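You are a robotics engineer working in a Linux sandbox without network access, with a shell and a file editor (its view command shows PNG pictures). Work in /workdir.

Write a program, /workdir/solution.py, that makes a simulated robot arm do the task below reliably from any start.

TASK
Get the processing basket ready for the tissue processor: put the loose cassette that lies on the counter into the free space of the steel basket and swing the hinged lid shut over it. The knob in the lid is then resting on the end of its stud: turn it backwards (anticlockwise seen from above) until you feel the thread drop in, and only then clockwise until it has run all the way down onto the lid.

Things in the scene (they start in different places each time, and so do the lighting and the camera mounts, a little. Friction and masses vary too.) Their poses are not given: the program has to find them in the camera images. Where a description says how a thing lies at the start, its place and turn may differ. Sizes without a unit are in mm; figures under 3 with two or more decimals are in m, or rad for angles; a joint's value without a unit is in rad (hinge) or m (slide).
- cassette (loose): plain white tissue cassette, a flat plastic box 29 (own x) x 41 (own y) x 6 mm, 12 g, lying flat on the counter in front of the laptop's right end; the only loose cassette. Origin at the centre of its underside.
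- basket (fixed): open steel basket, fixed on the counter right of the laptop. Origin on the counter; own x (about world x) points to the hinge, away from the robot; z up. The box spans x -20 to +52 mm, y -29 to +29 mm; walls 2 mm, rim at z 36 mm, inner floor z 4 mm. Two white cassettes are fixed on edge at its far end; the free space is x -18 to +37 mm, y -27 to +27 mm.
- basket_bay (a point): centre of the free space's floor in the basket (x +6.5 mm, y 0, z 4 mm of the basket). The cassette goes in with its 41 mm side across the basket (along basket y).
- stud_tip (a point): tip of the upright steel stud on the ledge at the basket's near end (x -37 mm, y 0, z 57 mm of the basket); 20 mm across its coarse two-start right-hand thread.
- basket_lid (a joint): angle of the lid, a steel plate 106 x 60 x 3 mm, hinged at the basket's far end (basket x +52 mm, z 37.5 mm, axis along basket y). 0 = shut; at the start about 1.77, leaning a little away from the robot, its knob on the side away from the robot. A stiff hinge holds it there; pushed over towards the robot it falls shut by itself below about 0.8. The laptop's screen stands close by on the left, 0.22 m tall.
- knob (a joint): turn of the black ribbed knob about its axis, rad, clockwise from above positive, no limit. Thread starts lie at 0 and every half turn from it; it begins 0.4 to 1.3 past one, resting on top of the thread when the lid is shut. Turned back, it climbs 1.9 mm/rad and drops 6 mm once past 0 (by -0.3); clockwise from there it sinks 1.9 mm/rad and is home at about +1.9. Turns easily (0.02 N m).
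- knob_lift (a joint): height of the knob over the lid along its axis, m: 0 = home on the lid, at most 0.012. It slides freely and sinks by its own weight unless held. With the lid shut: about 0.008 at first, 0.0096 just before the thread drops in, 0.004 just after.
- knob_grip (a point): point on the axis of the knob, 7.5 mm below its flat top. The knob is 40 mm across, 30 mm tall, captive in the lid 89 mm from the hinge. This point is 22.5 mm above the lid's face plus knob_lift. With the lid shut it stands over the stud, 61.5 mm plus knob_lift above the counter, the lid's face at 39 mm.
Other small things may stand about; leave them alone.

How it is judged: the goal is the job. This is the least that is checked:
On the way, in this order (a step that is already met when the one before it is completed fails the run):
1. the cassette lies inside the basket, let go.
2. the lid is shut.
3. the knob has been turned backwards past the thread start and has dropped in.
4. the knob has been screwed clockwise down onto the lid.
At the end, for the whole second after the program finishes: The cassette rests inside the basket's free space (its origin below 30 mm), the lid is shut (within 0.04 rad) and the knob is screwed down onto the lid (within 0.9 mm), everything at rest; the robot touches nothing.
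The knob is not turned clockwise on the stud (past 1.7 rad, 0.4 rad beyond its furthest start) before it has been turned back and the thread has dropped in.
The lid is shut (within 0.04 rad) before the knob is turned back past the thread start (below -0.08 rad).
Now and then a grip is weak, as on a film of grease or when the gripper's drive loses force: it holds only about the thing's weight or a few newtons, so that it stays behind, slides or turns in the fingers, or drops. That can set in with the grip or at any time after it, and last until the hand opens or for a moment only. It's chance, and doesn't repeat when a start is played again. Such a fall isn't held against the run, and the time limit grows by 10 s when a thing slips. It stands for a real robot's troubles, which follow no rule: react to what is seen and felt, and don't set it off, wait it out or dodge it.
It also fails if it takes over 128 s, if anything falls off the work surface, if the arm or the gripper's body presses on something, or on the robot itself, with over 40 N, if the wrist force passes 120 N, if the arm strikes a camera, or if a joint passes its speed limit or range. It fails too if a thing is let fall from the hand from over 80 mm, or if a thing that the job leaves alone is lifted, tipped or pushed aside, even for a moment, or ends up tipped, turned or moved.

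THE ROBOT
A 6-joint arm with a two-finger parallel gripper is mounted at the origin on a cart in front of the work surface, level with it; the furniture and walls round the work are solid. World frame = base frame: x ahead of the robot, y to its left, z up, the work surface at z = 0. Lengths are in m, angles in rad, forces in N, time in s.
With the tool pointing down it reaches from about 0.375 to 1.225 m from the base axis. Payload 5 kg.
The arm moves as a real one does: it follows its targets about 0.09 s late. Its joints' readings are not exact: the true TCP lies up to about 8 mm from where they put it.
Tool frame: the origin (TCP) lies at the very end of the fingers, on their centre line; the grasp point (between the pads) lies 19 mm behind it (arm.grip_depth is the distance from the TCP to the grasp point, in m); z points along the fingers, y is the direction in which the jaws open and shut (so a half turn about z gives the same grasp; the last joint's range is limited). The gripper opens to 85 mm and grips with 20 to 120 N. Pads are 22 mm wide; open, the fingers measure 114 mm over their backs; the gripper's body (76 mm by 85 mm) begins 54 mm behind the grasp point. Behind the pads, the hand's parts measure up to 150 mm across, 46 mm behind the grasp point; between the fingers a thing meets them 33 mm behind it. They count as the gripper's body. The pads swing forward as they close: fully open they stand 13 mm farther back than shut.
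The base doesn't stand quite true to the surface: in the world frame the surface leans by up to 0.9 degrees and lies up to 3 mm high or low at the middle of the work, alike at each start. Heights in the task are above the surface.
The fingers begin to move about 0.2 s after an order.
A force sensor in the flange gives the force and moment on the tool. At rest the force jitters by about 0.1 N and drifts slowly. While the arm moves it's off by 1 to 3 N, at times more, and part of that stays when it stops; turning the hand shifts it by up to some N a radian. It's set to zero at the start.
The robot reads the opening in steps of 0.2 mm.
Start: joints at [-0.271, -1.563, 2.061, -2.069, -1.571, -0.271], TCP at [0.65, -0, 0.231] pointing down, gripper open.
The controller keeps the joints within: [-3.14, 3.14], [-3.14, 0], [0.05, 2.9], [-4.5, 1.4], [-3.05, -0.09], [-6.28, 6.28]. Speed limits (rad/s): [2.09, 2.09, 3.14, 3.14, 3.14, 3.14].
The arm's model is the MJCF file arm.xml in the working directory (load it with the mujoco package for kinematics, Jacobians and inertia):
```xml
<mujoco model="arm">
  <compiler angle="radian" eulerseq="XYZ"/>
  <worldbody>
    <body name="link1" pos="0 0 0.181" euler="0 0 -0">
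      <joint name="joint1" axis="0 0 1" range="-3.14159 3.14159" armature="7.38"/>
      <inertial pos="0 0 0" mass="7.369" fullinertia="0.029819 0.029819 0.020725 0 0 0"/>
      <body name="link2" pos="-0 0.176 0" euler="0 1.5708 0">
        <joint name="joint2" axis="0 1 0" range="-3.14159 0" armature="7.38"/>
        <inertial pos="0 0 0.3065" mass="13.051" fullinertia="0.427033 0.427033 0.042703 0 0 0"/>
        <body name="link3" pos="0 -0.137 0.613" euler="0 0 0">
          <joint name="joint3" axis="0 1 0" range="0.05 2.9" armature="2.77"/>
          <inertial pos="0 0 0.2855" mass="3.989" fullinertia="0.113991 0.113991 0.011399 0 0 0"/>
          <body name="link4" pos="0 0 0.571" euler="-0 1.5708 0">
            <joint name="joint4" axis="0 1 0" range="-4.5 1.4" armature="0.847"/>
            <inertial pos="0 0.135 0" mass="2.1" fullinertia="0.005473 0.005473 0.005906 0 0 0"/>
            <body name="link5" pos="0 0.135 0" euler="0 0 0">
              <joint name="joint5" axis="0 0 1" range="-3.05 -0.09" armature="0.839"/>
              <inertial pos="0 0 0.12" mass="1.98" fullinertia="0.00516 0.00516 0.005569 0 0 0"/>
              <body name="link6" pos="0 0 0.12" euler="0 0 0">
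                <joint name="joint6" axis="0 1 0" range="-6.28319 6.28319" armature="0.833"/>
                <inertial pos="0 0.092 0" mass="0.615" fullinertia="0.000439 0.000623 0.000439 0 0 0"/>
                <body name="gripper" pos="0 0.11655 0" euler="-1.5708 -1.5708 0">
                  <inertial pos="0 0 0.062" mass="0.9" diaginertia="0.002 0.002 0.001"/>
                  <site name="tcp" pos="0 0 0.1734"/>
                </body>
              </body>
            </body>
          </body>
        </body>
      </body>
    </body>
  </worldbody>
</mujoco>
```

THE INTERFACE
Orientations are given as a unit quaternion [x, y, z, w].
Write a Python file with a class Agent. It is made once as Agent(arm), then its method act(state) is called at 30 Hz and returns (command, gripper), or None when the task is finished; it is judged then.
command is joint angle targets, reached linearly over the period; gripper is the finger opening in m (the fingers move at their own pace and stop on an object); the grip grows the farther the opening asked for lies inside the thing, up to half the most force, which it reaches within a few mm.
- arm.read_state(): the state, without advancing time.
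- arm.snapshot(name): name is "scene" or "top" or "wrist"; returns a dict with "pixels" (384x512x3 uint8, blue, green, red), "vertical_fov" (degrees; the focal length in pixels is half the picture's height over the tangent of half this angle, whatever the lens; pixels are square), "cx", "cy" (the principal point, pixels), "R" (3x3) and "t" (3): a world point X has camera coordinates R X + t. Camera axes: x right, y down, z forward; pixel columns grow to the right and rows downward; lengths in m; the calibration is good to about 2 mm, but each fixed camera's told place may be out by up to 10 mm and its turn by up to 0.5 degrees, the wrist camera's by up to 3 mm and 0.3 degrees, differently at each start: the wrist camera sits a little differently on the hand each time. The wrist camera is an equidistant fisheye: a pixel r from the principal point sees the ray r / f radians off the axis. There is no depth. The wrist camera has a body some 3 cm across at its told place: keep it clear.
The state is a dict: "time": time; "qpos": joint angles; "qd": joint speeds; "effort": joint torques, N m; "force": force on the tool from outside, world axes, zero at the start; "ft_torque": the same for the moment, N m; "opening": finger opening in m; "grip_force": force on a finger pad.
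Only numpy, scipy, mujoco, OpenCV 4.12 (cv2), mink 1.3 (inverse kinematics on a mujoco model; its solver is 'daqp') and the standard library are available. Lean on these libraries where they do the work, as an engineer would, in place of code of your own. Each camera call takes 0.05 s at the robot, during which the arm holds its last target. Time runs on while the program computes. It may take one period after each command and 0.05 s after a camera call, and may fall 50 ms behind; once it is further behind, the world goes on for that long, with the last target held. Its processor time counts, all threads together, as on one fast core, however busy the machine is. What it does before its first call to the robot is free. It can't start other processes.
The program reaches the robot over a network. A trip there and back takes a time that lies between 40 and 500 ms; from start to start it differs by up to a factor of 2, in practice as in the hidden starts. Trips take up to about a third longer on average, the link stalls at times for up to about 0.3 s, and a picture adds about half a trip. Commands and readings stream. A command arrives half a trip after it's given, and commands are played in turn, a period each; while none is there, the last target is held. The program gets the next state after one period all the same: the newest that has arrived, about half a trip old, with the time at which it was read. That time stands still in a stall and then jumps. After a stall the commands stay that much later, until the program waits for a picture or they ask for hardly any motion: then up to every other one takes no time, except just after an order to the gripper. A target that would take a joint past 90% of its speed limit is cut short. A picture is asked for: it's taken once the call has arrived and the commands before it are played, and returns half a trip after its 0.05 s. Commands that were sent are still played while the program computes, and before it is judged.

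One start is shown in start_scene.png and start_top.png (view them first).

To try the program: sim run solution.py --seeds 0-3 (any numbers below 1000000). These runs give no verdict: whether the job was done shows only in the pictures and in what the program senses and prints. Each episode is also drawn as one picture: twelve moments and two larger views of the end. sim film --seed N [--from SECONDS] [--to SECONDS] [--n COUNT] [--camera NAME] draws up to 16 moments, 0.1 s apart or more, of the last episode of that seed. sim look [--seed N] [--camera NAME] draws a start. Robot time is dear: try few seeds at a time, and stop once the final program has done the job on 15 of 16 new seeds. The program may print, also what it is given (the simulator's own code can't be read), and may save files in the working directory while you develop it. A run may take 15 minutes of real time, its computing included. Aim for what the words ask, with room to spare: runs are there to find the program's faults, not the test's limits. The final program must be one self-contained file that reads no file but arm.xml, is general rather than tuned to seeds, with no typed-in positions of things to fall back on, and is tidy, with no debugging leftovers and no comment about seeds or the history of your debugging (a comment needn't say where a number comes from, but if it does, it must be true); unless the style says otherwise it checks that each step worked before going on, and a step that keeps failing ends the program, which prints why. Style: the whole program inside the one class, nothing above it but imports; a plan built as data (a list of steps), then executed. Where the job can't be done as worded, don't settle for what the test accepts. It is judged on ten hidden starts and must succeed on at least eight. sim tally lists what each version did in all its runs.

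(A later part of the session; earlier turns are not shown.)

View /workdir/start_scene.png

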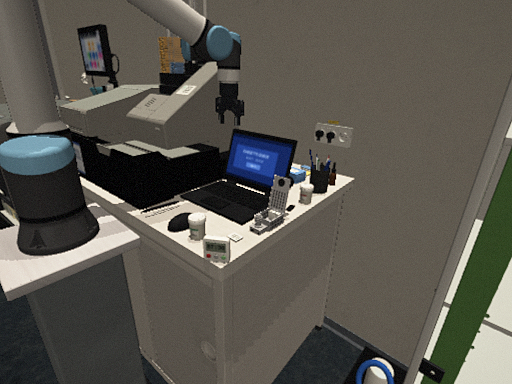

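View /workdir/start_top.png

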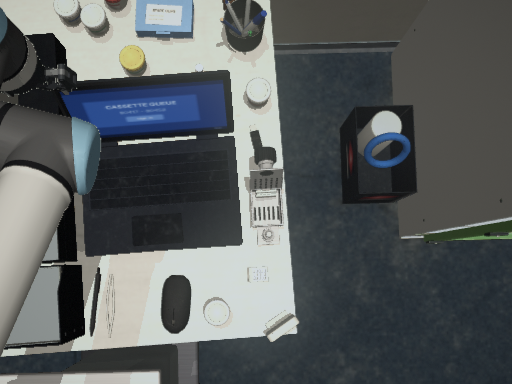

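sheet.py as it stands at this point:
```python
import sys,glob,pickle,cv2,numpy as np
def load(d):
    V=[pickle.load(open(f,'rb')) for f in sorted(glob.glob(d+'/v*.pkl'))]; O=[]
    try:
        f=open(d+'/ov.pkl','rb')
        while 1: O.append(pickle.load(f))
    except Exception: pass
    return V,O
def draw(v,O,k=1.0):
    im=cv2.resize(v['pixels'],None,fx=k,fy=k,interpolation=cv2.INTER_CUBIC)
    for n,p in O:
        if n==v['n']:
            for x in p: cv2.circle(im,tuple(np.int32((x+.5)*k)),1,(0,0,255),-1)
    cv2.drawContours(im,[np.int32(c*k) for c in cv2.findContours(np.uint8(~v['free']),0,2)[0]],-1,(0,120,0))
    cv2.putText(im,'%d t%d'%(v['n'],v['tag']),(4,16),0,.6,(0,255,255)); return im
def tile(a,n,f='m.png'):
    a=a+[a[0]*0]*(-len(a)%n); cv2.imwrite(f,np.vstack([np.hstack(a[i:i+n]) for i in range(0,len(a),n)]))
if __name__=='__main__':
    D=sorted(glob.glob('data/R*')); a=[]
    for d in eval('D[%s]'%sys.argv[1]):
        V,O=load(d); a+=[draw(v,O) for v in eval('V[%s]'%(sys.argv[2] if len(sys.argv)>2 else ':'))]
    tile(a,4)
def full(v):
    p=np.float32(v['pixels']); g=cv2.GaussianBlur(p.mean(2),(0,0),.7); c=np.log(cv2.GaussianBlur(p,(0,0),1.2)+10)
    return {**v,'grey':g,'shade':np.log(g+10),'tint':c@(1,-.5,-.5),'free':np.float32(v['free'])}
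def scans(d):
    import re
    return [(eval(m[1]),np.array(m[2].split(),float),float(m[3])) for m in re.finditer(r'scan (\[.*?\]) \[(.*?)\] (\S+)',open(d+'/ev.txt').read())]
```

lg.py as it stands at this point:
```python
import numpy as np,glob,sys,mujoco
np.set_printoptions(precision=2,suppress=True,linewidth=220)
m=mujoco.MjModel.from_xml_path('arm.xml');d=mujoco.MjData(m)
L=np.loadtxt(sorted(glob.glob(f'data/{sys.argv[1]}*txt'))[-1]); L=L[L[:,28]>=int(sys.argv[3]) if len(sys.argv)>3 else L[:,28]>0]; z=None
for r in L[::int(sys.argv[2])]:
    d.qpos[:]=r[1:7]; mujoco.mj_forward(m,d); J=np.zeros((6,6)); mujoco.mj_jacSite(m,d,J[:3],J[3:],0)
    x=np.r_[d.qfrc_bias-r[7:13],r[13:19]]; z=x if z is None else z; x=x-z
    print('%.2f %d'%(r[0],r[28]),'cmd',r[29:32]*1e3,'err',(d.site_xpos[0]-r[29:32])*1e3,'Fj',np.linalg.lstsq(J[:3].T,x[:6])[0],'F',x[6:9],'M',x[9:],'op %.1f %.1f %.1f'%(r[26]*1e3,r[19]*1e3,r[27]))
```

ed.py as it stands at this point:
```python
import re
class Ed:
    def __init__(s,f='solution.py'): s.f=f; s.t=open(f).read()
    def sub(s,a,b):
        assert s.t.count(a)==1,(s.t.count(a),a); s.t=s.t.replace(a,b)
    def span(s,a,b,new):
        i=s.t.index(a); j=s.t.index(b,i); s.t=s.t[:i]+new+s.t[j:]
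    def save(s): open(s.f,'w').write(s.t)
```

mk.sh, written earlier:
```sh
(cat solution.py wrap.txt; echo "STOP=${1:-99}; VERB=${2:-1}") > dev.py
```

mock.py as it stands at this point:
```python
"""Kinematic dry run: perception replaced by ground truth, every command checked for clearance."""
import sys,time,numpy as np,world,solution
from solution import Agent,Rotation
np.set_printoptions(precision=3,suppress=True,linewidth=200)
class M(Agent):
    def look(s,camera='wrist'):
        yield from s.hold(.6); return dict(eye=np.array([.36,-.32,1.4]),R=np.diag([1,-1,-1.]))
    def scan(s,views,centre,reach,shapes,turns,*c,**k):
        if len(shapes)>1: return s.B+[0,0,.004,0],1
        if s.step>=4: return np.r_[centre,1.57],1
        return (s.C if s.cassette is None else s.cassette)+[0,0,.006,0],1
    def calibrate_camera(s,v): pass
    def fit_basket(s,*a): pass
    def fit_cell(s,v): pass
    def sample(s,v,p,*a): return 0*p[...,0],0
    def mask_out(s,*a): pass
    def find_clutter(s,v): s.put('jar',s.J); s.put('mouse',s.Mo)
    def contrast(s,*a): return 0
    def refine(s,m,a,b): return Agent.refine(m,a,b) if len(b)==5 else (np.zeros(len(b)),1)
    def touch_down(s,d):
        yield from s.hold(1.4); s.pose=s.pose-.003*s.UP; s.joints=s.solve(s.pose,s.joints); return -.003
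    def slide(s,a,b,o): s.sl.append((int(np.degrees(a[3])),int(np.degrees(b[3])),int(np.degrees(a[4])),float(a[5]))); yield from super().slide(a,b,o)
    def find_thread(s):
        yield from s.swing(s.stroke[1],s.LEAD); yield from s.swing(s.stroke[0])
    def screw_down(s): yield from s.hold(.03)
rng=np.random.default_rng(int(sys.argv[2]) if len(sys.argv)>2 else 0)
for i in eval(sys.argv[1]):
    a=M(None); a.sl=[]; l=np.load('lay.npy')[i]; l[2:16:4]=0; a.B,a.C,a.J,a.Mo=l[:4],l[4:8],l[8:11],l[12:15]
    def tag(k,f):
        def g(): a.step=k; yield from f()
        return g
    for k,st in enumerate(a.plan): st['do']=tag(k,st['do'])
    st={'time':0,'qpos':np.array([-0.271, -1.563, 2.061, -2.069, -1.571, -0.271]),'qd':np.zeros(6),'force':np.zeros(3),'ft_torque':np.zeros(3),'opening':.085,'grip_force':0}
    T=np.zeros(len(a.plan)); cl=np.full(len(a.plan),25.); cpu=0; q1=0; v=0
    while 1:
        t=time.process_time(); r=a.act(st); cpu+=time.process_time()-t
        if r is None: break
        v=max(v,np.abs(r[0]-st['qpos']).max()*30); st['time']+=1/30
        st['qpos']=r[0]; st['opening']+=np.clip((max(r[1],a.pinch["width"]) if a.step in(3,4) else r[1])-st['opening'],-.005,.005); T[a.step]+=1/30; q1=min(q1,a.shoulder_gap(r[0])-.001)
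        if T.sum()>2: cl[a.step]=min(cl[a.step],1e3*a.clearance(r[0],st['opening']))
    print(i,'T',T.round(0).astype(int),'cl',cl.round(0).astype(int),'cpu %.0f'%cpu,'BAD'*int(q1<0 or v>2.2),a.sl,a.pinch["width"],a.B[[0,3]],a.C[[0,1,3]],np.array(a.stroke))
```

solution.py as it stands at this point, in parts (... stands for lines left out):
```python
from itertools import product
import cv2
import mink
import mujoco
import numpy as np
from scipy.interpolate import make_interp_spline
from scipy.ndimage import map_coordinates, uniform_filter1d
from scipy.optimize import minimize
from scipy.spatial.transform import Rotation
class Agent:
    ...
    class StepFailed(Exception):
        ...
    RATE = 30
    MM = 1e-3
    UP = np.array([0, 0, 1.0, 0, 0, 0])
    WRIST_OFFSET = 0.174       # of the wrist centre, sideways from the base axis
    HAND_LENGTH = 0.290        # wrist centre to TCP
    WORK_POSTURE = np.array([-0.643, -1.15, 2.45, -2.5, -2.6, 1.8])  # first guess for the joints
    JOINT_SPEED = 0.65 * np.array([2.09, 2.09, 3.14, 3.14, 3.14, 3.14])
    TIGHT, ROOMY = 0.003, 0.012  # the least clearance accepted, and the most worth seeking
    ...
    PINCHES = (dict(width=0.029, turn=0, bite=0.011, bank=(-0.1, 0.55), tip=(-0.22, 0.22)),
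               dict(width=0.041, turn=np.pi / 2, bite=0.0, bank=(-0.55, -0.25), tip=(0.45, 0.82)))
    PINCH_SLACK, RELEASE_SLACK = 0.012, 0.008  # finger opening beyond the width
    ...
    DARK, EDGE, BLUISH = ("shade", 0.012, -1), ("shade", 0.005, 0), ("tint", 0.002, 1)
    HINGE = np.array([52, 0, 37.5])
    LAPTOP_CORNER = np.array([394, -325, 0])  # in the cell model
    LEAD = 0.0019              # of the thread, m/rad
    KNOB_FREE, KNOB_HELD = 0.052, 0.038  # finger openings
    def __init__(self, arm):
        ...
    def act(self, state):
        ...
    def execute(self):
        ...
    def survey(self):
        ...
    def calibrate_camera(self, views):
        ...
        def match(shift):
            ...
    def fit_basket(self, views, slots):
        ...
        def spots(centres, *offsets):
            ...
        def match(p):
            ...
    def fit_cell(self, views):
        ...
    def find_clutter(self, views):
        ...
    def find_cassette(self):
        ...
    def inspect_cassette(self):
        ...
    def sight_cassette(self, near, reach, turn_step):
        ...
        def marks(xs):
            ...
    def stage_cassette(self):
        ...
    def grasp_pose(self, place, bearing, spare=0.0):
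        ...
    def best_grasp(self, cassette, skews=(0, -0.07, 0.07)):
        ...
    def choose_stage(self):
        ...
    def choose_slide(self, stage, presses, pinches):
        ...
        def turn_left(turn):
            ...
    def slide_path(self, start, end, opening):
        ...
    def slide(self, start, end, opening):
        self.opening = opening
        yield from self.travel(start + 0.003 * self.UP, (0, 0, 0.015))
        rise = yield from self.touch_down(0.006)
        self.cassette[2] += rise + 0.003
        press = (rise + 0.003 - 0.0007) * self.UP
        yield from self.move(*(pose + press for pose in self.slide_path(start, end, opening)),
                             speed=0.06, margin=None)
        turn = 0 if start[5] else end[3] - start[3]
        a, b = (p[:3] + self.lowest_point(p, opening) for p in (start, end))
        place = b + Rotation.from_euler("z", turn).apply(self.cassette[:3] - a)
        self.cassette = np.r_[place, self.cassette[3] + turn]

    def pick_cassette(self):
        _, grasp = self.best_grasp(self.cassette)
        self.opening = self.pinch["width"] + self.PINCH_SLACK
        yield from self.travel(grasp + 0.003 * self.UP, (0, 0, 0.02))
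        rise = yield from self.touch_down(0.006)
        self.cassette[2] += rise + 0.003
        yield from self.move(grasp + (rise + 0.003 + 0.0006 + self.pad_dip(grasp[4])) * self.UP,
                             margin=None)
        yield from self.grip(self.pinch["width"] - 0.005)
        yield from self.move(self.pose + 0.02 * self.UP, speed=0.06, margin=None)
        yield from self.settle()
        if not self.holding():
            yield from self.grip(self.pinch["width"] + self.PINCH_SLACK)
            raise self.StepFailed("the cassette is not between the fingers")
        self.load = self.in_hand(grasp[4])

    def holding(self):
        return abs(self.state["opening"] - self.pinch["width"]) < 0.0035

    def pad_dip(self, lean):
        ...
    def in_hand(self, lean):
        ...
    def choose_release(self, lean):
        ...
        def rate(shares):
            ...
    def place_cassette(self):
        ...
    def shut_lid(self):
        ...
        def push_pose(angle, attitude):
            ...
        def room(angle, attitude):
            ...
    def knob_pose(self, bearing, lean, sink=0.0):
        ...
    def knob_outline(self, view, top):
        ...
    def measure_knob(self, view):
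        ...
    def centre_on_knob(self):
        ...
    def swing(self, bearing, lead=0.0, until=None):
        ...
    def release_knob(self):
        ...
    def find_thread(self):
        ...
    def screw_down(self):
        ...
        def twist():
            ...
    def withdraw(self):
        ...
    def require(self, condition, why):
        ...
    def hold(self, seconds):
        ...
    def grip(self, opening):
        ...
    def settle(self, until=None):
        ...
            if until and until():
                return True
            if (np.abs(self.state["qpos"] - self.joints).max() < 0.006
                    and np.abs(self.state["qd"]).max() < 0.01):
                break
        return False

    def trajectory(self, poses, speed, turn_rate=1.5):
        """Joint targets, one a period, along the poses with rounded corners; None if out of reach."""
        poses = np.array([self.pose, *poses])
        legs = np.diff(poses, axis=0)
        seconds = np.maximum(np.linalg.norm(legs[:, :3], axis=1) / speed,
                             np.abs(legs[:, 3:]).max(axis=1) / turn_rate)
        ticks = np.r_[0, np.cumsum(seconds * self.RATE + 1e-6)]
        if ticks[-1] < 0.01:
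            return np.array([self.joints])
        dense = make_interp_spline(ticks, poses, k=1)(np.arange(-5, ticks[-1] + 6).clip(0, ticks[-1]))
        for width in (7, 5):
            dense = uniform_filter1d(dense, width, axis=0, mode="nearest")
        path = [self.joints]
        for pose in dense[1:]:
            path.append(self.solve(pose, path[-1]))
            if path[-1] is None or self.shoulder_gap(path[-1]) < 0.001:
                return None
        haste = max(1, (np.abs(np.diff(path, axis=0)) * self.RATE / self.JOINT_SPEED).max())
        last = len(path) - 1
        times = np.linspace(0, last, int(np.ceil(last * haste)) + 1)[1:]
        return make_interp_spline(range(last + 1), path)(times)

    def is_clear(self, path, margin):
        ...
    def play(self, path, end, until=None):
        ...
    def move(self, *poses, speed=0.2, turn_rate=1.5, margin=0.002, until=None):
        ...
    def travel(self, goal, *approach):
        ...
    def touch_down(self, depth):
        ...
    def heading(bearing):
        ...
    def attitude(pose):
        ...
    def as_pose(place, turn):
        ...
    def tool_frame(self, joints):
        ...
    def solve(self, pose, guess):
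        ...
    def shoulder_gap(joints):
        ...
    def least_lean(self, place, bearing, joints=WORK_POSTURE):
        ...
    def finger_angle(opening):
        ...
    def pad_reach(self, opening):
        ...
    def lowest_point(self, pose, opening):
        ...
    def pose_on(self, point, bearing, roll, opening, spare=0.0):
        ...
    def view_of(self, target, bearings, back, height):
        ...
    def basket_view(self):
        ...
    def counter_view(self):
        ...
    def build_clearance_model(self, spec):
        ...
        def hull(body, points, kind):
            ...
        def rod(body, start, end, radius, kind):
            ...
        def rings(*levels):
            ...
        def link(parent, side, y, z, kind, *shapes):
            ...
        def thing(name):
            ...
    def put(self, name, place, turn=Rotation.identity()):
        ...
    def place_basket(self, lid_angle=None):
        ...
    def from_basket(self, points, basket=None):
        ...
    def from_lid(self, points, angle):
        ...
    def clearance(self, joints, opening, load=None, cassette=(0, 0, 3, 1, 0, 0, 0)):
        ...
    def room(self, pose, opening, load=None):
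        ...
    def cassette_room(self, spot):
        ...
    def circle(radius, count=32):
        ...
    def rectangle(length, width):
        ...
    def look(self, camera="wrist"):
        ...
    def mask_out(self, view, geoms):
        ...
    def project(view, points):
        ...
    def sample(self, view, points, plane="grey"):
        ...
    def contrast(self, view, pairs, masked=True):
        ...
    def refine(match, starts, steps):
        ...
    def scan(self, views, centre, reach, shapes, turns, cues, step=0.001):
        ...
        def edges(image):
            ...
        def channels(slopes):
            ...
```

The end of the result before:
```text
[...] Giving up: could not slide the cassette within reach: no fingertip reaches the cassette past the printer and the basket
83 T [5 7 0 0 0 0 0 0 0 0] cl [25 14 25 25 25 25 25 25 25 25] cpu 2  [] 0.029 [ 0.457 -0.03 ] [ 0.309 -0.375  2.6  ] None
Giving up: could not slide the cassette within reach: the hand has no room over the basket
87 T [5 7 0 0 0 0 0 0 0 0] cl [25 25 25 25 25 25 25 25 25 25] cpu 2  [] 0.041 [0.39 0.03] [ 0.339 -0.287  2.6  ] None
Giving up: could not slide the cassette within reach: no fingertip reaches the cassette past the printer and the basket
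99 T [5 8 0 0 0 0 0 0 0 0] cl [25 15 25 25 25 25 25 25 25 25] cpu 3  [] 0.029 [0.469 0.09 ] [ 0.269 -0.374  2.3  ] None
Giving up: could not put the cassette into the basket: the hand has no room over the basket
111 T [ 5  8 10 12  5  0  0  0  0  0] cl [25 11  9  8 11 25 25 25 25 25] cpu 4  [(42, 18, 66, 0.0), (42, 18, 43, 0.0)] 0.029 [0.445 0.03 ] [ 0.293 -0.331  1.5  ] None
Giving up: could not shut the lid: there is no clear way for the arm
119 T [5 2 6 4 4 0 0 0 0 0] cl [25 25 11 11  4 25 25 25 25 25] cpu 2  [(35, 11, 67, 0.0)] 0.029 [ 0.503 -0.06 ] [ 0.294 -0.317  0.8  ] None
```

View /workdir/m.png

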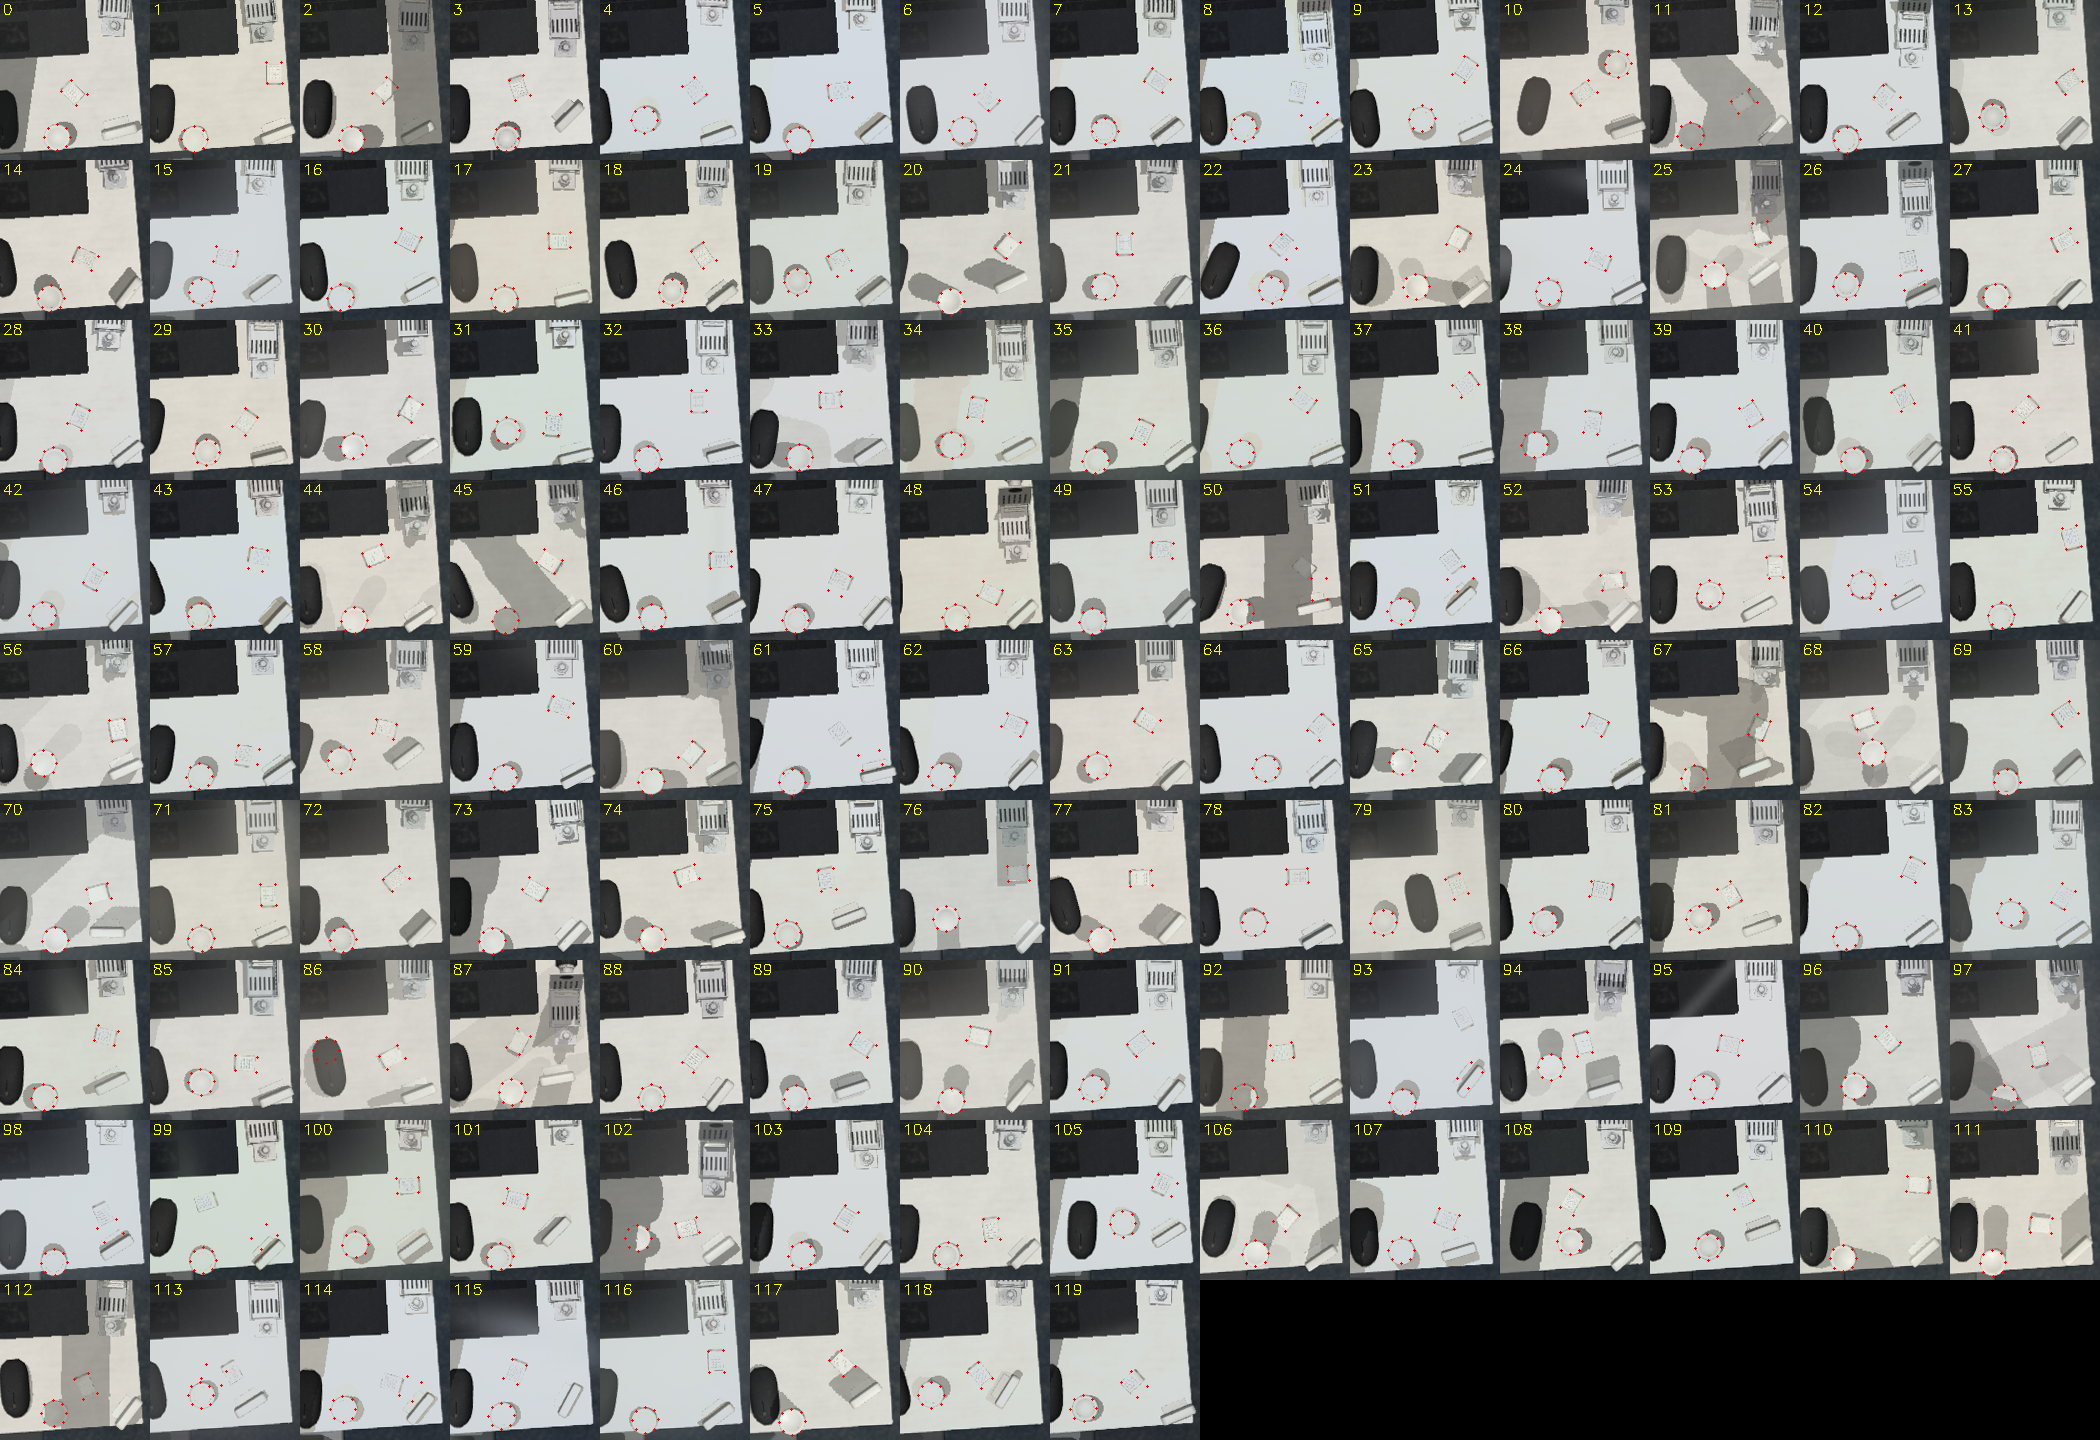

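```bash
cd /workdir; bash mk.sh; sim run dev.py --seeds 7 | tail -n +12; python sheet.py -1: 5:
```

View /workdir/m.png

```text
    5.1 scan [0] [ 0.2746 -0.1887  0.0175  0.    ] 0.97
    5.1 == find the cassette cpu 0.7
    5.9 scan [3] [ 0.3376 -0.3647  0.0085  0.9   ] 0.78
    7.5 scan [4] [ 0.3368 -0.3642  0.0085  0.95  ] 0.84
    7.5 == slide the cassette within reach cpu 1.0
    7.5 refine [] [0.3751 0.116  0.6962 0.5022 0.6574] -0.08
    7.5 choose_release [ 0.4881 -0.3687  0.0509  1.5329  0.8866 -0.0316]
    7.5 choose_stage (array([ 0.3306, -0.2727,  0.0025]), array([0.32, 0.38, 0.44, 0.5 , 0.56, 0.62, 0.68, 0.74]), array([0.38, 0.44, 0.5 , 0.56, 0.62, 0.68, 0.74]))
    7.5 choose_slide (array([ 0.3354, -0.3655,  0.0187,  0.86  ,  1.1784,  0.    ]), array([ 0.3244, -0.2756,  0.0171,  0.44  ,  0.8833,  0.    ]), 0.008)
    11.9 touch_down -0.0029524049969515513  
    15.2 scan [5] [ 0.3286 -0.2757  0.0085  0.6   ] 0.71
    15.2 == pick the cassette up cpu 2.1
    18.1 touch_down -0.0037957900961692326  
    Trying again to pick the cassette up: the cassette is not between the fingers
    20.5 == find the cassette cpu 2.2
    21.9 scan [6] [ 0.3296 -0.2737  0.0085  0.6   ] 0.55
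    23.6 scan [7] [ 0.3295 -0.2741  0.0085  0.6   ] 0.77
    23.6 == slide the cassette within reach cpu 2.6
    23.6 refine [] [0.3751 0.116  0.6962 0.5022 0.6574] -0.08
    23.6 choose_release [ 0.4881 -0.3687  0.0509  1.5329  0.8866 -0.0316]
    23.6 choose_stage (array([ 0.3306, -0.2727,  0.0025]), array([0.32, 0.38, 0.44, 0.5 , 0.56, 0.62, 0.68, 0.74]), array([0.38, 0.44, 0.5 , 0.56, 0.62, 0.68, 0.74]))
    23.6 == pick the cassette up cpu 3.2
    27.2 touch_down -0.0037089961585312914  
    Trying again to pick the cassette up: the cassette is not between the fingers
    29.7 == find the cassette cpu 3.3
    31.1 scan [8] [ 0.3306 -0.2717  0.0085  0.6   ] 0.53
    32.7 scan [9] [ 0.331  -0.2728  0.0085  0.65  ] 0.77
    32.7 == slide the cassette within reach cpu 3.6
    32.7 refine [] [0.3751 0.116  0.6962 0.5022 0.6574] -0.08
    32.7 choose_release [ 0.4881 -0.3687  0.0509  1.5329  0.8866 -0.0316]
    32.7 choose_stage (array([ 0.3306, -0.2727,  0.0025]), array([0.32, 0.38, 0.44, 0.5 , 0.56, 0.62, 0.68, 0.74]), array([0.38, 0.44, 0.5 , 0.56, 0.62, 0.68, 0.74]))
    32.7 == pick the cassette up cpu 4.3
    36.3 touch_down -0.003588905660106889  
    Trying again to pick the cassette up: the cassette is not between the fingers
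    38.8 == find the cassette cpu 4.4
    40.2 scan [10] [ 0.3306 -0.2687  0.0085  0.6   ] 0.52
    41.8 scan [11] [ 0.3313 -0.2699  0.0085  0.65  ] 0.76
    41.8 == slide the cassette within reach cpu 4.7
    41.8 refine [] [0.3751 0.116  0.6962 0.5022 0.6574] -0.08
    41.8 choose_release [ 0.4881 -0.3687  0.0509  1.5329  0.8866 -0.0316]
    41.8 choose_stage (array([ 0.3306, -0.2727,  0.0025]), array([0.32, 0.38, 0.44, 0.5 , 0.56, 0.62, 0.68, 0.74]), array([0.38, 0.44, 0.5 , 0.56, 0.62, 0.68, 0.74]))
    41.8 == pick the cassette up cpu 5.3
    45.5 touch_down -0.003640942333671685  
    Giving up: could not pick the cassette up: the cassette is not between the fingers
seed 7 drawn, picture: /workdir/pics/film_24_7.png
1 run
```

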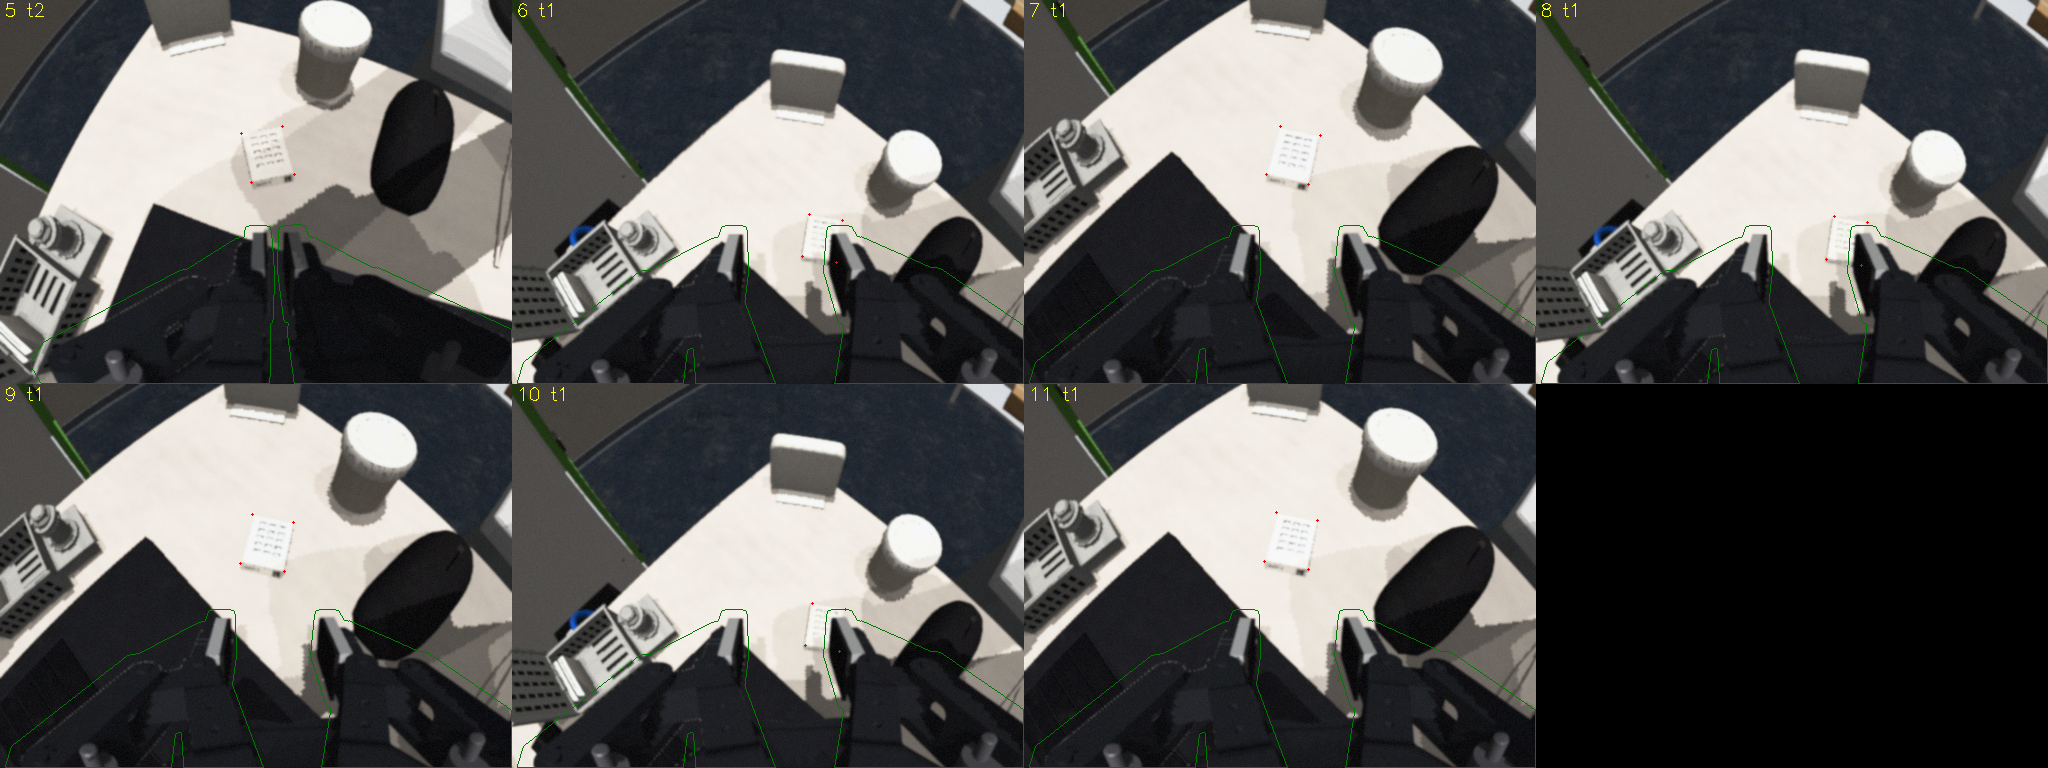

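```bash
cd /workdir; cat > lg.py <<'E'
import numpy as np,glob,sys
from solution import Agent
np.set_printoptions(precision=1,suppress=True,linewidth=220,floatmode='fixed'); a=Agent(None)
D=sorted(glob.glob('data/R*')); L=np.loadtxt((D[int(sys.argv[1])] if len(sys.argv[1])<4 else sys.argv[1])+'/log.txt'); L=L[(L[:,0]>float(sys.argv[2]))&(L[:,0]<float(sys.argv[3]))]; z=L[0,13:19]
for r in L[::int(sys.argv[4])]:
    p=a.as_pose(*a.tool_frame(r[1:7])); R=a.tool_frame(r[1:7])[1]; c=a.as_pose(*a.tool_frame(r[20:26]))
    print('%.2f'%r[0],'cz %.1f z %.1f caz %.2f az %.2f'%(c[2]*1e3,p[2]*1e3,c[3],p[3]),'F',r[13:16]-z[:3],'tw %.3f'%(r[16:19]@R[:,2]),'e6 %.3f'%r[12],'op %.1f %.1f g %.1f'%(r[26]*1e3,r[19]*1e3,r[27]))
E
python lg.py -1 17.8 20.6 3; python lg.py -1 11.6 14.8 5
```

```text
17.81 cz 7.7 z 9.0 caz 0.60 az 0.60 F [0.0 0.0 0.0] tw 0.025 e6 -0.006 op 41.0 41.0 g 0.0
17.90 cz 7.4 z 8.7 caz 0.60 az 0.60 F [0.4 0.6 0.1] tw 0.018 e6 -0.002 op 41.0 41.0 g 0.0
18.02 cz 7.1 z 8.4 caz 0.60 az 0.60 F [-0.3  0.5  0.7] tw 0.022 e6 0.002 op 41.0 41.0 g 0.0
18.12 cz 7.2 z 8.1 caz 0.60 az 0.60 F [-0.7  2.3  6.2] tw 0.081 e6 -0.059 op 41.0 41.0 g 2.8
18.21 cz 8.1 z 8.0 caz 0.60 az 0.60 F [-1.5  4.8 12.6] tw 0.136 e6 -0.146 op 41.0 41.0 g 6.1
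18.30 cz 9.2 z 7.9 caz 0.60 az 0.60 F [-2.3  7.8 19.7] tw 0.192 e6 -0.200 op 41.0 41.0 g 9.5
18.42 cz 9.7 z 7.7 caz 0.60 az 0.60 F [-3.1 13.7 32.4] tw 0.156 e6 -0.162 op 41.0 41.0 g 15.9
18.51 cz 9.7 z 7.8 caz 0.60 az 0.60 F [-2.9 12.4 28.4] tw 0.154 e6 -0.161 op 24.0 41.0 g 13.8
18.61 cz 9.7 z 8.1 caz 0.60 az 0.60 F [-1.2  2.8  6.1] tw 0.074 e6 -0.066 op 24.0 41.0 g 2.9
18.71 cz 9.7 z 8.9 caz 0.60 az 0.60 F [-0.4  0.0  0.7] tw 0.033 e6 -0.004 op 24.0 41.0 g 0.0
18.79 cz 9.7 z 9.4 caz 0.60 az 0.60 F [-0.0  0.1  0.3] tw 0.012 e6 0.010 op 24.0 41.0 g 0.0
18.92 cz 9.7 z 9.7 caz 0.60 az 0.60 F [-0.1  0.2  0.3] tw 0.013 e6 0.004 op 24.0 41.0 g 0.0
19.01 cz 10.3 z 9.7 caz 0.60 az 0.60 F [-0.1 -0.4  0.2] tw 0.005 e6 0.003 op 24.0 36.4 g 0.0
19.12 cz 12.8 z 9.9 caz 0.60 az 0.60 F [-0.3  0.8  6.3] tw -0.016 e6 0.019 op 24.0 25.4 g 58.7
19.23 cz 17.8 z 9.9 caz 0.60 az 0.60 F [-0.1  0.7  6.5] tw 0.000 e6 0.011 op 24.0 25.2 g 58.6
19.30 cz 23.5 z 9.9 caz 0.60 az 0.60 F [-0.0  0.7  6.5] tw -0.001 e6 -0.002 op 24.0 25.2 g 58.6
19.42 cz 27.7 z 10.1 caz 0.60 az 0.60 F [-0.2 -0.2 -0.6] tw 0.007 e6 -0.001 op 24.0 25.2 g 58.5
19.49 cz 29.5 z 11.3 caz 0.60 az 0.60 F [-0.2 -0.1 -1.2] tw 0.008 e6 0.004 op 24.0 25.2 g 58.4
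19.62 cz 29.7 z 16.5 caz 0.60 az 0.60 F [-0.6  0.4 -0.6] tw 0.022 e6 0.003 op 24.0 25.2 g 58.4
19.71 cz 29.7 z 21.0 caz 0.60 az 0.60 F [ 0.2 -0.1 -0.3] tw 0.012 e6 0.010 op 24.0 25.2 g 58.4
19.81 cz 29.7 z 25.9 caz 0.60 az 0.60 F [-0.1  0.1 -0.4] tw -0.002 e6 -0.005 op 24.0 25.2 g 58.4
19.89 cz 29.7 z 28.4 caz 0.60 az 0.60 F [ 0.4  0.8 -0.1] tw 0.025 e6 0.001 op 24.0 25.2 g 58.4
19.99 cz 29.7 z 29.6 caz 0.60 az 0.60 F [-0.6  0.5 -0.2] tw 0.031 e6 0.003 op 24.0 25.2 g 58.4
20.12 cz 29.7 z 29.7 caz 0.60 az 0.60 F [-0.3  0.2 -0.2] tw 0.014 e6 -0.002 op 41.0 25.2 g 58.4
20.17 cz 29.7 z 29.7 caz 0.60 az 0.60 F [-0.2  0.2 -0.2] tw 0.010 e6 -0.010 op 41.0 25.2 g 58.4
20.30 cz 29.7 z 29.7 caz 0.60 az 0.60 F [-0.1  0.5 -0.1] tw 0.030 e6 0.001 op 41.0 25.2 g 58.4
20.41 cz 29.7 z 29.7 caz 0.60 az 0.60 F [-0.2  0.1 -0.5] tw 0.011 e6 -0.017 op 41.0 25.2 g 58.4
20.49 cz 29.7 z 29.7 caz 0.60 az 0.60 F [ 0.1  0.4 -0.1] tw 0.004 e6 -0.005 op 41.0 25.2 g 58.4
11.62 cz 17.6 z 18.9 caz 0.86 az 0.86 F [0.0 0.0 0.0] tw 0.010 e6 -0.017 op 8.0 7.9 g 0.0
11.80 cz 17.1 z 18.8 caz 0.86 az 0.86 F [ 0.1 -0.1  0.9] tw -0.014 e6 -0.002 op 8.0 7.9 g 0.2
11.93 cz 17.3 z 18.7 caz 0.86 az 0.86 F [0.2 0.8 2.8] tw -0.010 e6 -0.010 op 8.0 7.9 g 1.3
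12.12 cz 17.8 z 18.4 caz 0.86 az 0.86 F [-0.6  1.8 10.1] tw -0.016 e6 0.005 op 8.0 7.9 g 4.9
12.25 cz 17.6 z 18.2 caz 0.84 az 0.86 F [-0.9  3.0 14.9] tw -0.023 e6 0.032 op 8.0 7.9 g 7.3
12.47 cz 17.3 z 18.1 caz 0.82 az 0.86 F [-2.8 -1.5 17.8] tw -0.015 e6 -0.186 op 8.0 7.9 g 8.9
12.62 cz 17.1 z 18.1 caz 0.78 az 0.86 F [ 0.4 -0.3  9.8] tw 0.025 e6 -0.035 op 8.0 7.9 g 4.9
12.78 cz 16.9 z 18.0 caz 0.74 az 0.85 F [-0.9 -1.1  5.3] tw 0.022 e6 0.402 op 8.0 7.9 g 2.7
12.96 cz 16.7 z 17.7 caz 0.69 az 0.83 F [-1.9 -0.2  4.8] tw 0.031 e6 0.486 op 8.0 7.9 g 2.0
13.13 cz 16.5 z 17.4 caz 0.62 az 0.80 F [-1.7 -1.3  3.9] tw 0.037 e6 0.407 op 8.0 7.9 g 1.6
13.30 cz 16.5 z 17.1 caz 0.55 az 0.76 F [-0.2 -1.1  2.6] tw 0.025 e6 0.366 op 8.0 7.9 g 1.3
13.47 cz 16.5 z 16.8 caz 0.48 az 0.71 F [-0.6 -1.4  1.7] tw 0.012 e6 0.379 op 8.0 7.9 g 1.1
13.63 cz 16.5 z 16.6 caz 0.44 az 0.66 F [-1.8 -1.1  2.2] tw 0.015 e6 0.376 op 8.0 7.9 g 0.9
13.78 cz 17.9 z 16.5 caz 0.44 az 0.60 F [-1.2 -0.7  1.6] tw 0.033 e6 0.364 op 8.0 7.9 g 0.7
13.97 cz 29.7 z 16.4 caz 0.44 az 0.51 F [-0.8 -0.3 -0.2] tw 0.013 e6 -0.409 op 8.0 7.9 g 0.3
14.14 cz 44.8 z 16.5 caz 0.42 az 0.45 F [-1.9 -0.9  0.2] tw -0.002 e6 -1.409 op 8.0 7.9 g 0.0
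14.29 cz 55.1 z 16.7 caz 0.40 az 0.44 F [-2.2 -1.2  0.1] tw -0.002 e6 -0.284 op 8.0 7.9 g 0.0
14.47 cz 57.5 z 22.7 caz 0.40 az 0.44 F [-2.6 -0.8 -2.0] tw 0.004 e6 -0.530 op 8.0 7.9 g 0.0
14.63 cz 57.5 z 37.1 caz 0.40 az 0.43 F [-3.2 -0.1 -2.0] tw 0.009 e6 -0.244 op 41.0 7.9 g 0.0
```

```bash
cd /workdir; cat > p.py <<'E'
from ed import *
e=Ed()
e.sub('return abs(self.state["opening"] - self.pinch["width"]) < 0.0035','return self.state["grip_force"] > 1 or self.state["opening"] > self.opening + 0.0005')
e.sub('self.pinch["width"] - 0.005)','self.pinch["width"] - 0.004)')
e.span("        yield from self.travel(start + 0.003","        turn = 0 if start[5]",'''        rise = yield from self.touch_down(start)
        path = [pose + (rise - 0.0008) * self.UP for pose in self.slide_path(start, end, opening)]
        lift = 0
        for pose in self.smooth(path, speed=0.05, turn_rate=0.5):
            lift += 0.00009 * (self.state["grip_force"] - 7) / self.RATE  # 7 N on each pad
            self.pose = pose + max(lift, -0.0015) * self.UP
            yield self.step_to(self.pose)
''')
e.span("        yield from self.travel(grasp + 0.003","        yield from self.grip(self.pinch[\"width\"] - ",'''        rise = yield from self.touch_down(grasp)
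        yield from self.move(grasp + (rise + 0.0006 + self.pad_dip(grasp[4])) * self.UP, margin=None)
''')
e.span("    def touch_down","    # ----",'''    def touch_down(self, pose):
        """Creep down onto a pose until the pads touch; returns how far above it they did."""
        yield from self.travel(pose + 0.0018 * self.UP, (0, 0, 0.015))
        for tick in range(round(3.5 * self.RATE)):
            self.pose = pose + max(-0.003, 0.0018 - 0.002 * tick / self.RATE) * self.UP
            yield self.step_to(self.pose)
            rise = self.tool_frame(self.state["qpos"])[0][2] - pose[2]
            if self.state["grip_force"] > 0.3:
                self.require(rise < 0.0035, "the fingertips touched something too high up")
                self.cassette[2] += rise
                return rise
        raise self.StepFailed("the fingertips touched nothing")

    def step_to(self, pose):
        joints = self.solve(pose, self.joints)
        self.require(joints is not None and self.shoulder_gap(joints) > 0.001, "out of reach")
        self.joints = joints
        return joints, self.opening

''')
e.span("    def trajectory","        path = [self.joints]",'''    def smooth(self, poses, speed, turn_rate):
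        """Poses, one a period, from the present one along the given ones with rounded corners."""
        poses = np.array([self.pose, *poses])
        legs = np.diff(poses, axis=0)
        seconds = np.maximum(np.linalg.norm(legs[:, :3], axis=1) / speed,
                             np.abs(legs[:, 3:]).max(axis=1) / turn_rate)
        ticks = np.r_[0, np.cumsum(seconds * self.RATE + 1e-6)]
        dense = make_interp_spline(ticks, poses, k=1)(np.arange(-5, ticks[-1] + 6).clip(0, ticks[-1]))
        for width in (7, 5):
            dense = uniform_filter1d(dense, width, axis=0, mode="nearest")
        return dense[1:]

    def trajectory(self, poses, speed, turn_rate=1.5):
        """Joint targets along the poses, within the joints' speeds; None if out of reach."""
''')
e.sub("for pose in dense[1:]:","for pose in self.smooth(poses, speed, turn_rate):")
e.save()
m=Ed('mock.py')
m.span("    def touch_down","    def slide",'''    def touch_down(s,p):
        yield from s.travel(p+.0018*s.UP,(0,0,.015)); yield from s.hold(1.4); s.pose=p; s.step_to(p); return 0
''')
m.sub("st['qpos']=r[0];","st['qpos']=r[0]; st['grip_force']=7*(a.step in(2,3));"); m.save()
E
python p.py; bash mk.sh; sim run dev.py --seeds 7 | sed -n '1,2p;19,$p'; python sheet.py -1: 5:
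```

View /workdir/m.png

```text
seed 7: ran (32.43 s, 3.35 s of it while the program computed)
  peaks (forces smoothed over 0.04 s; joint_speed as a share of its limit): {'wrist_N': 17.36, 'joint_speed': 0.64}
    7.5 choose_stage (array([ 0.3308, -0.2725,  0.0037]), array([0.32, 0.38, 0.44, 0.5 , 0.56, 0.62, 0.68, 0.74]), array([0.38, 0.44, 0.5 , 0.56, 0.62, 0.68, 0.74]))
    7.5 choose_slide (array([ 0.3356, -0.3653,  0.0199,  0.86  ,  1.1751,  0.    ]), array([ 0.3246, -0.2754,  0.0183,  0.44  ,  0.881 ,  0.    ]), 0.008)
    12.1 touch_down -0.0011430968137758658  
    15.7 scan [5] [ 0.3288 -0.2735  0.0085  0.5   ] 0.71
    15.7 == pick the cassette up cpu 3.2
    18.5 touch_down -0.0008408650544972762  
    20.5 == put the cassette into the basket cpu 3.4
    20.5 refine [] [0.3752 0.1588 0.6383 0.3781 0.6465] -0.08
    20.5 choose_release [ 0.4858 -0.3681  0.0511  1.5091  0.8627  0.0043]
    24.9 scan [6] [ 0.4882 -0.3744  0.0127  1.7   ] 0.68
    24.9 == shut the lid cpu 3.9
    30.4 refine [7] [-0.0036] 0.51
    30.4 == centre the hand on the knob cpu 4.4
    Trying again to centre the hand on the knob: the hand has no room at the knob
    30.4 == centre the hand on the knob cpu 4.7
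    Giving up: could not centre the hand on the knob: the hand has no room at the knob
seed 7 drawn, picture: /workdir/pics/film_25_7.png
1 run
```

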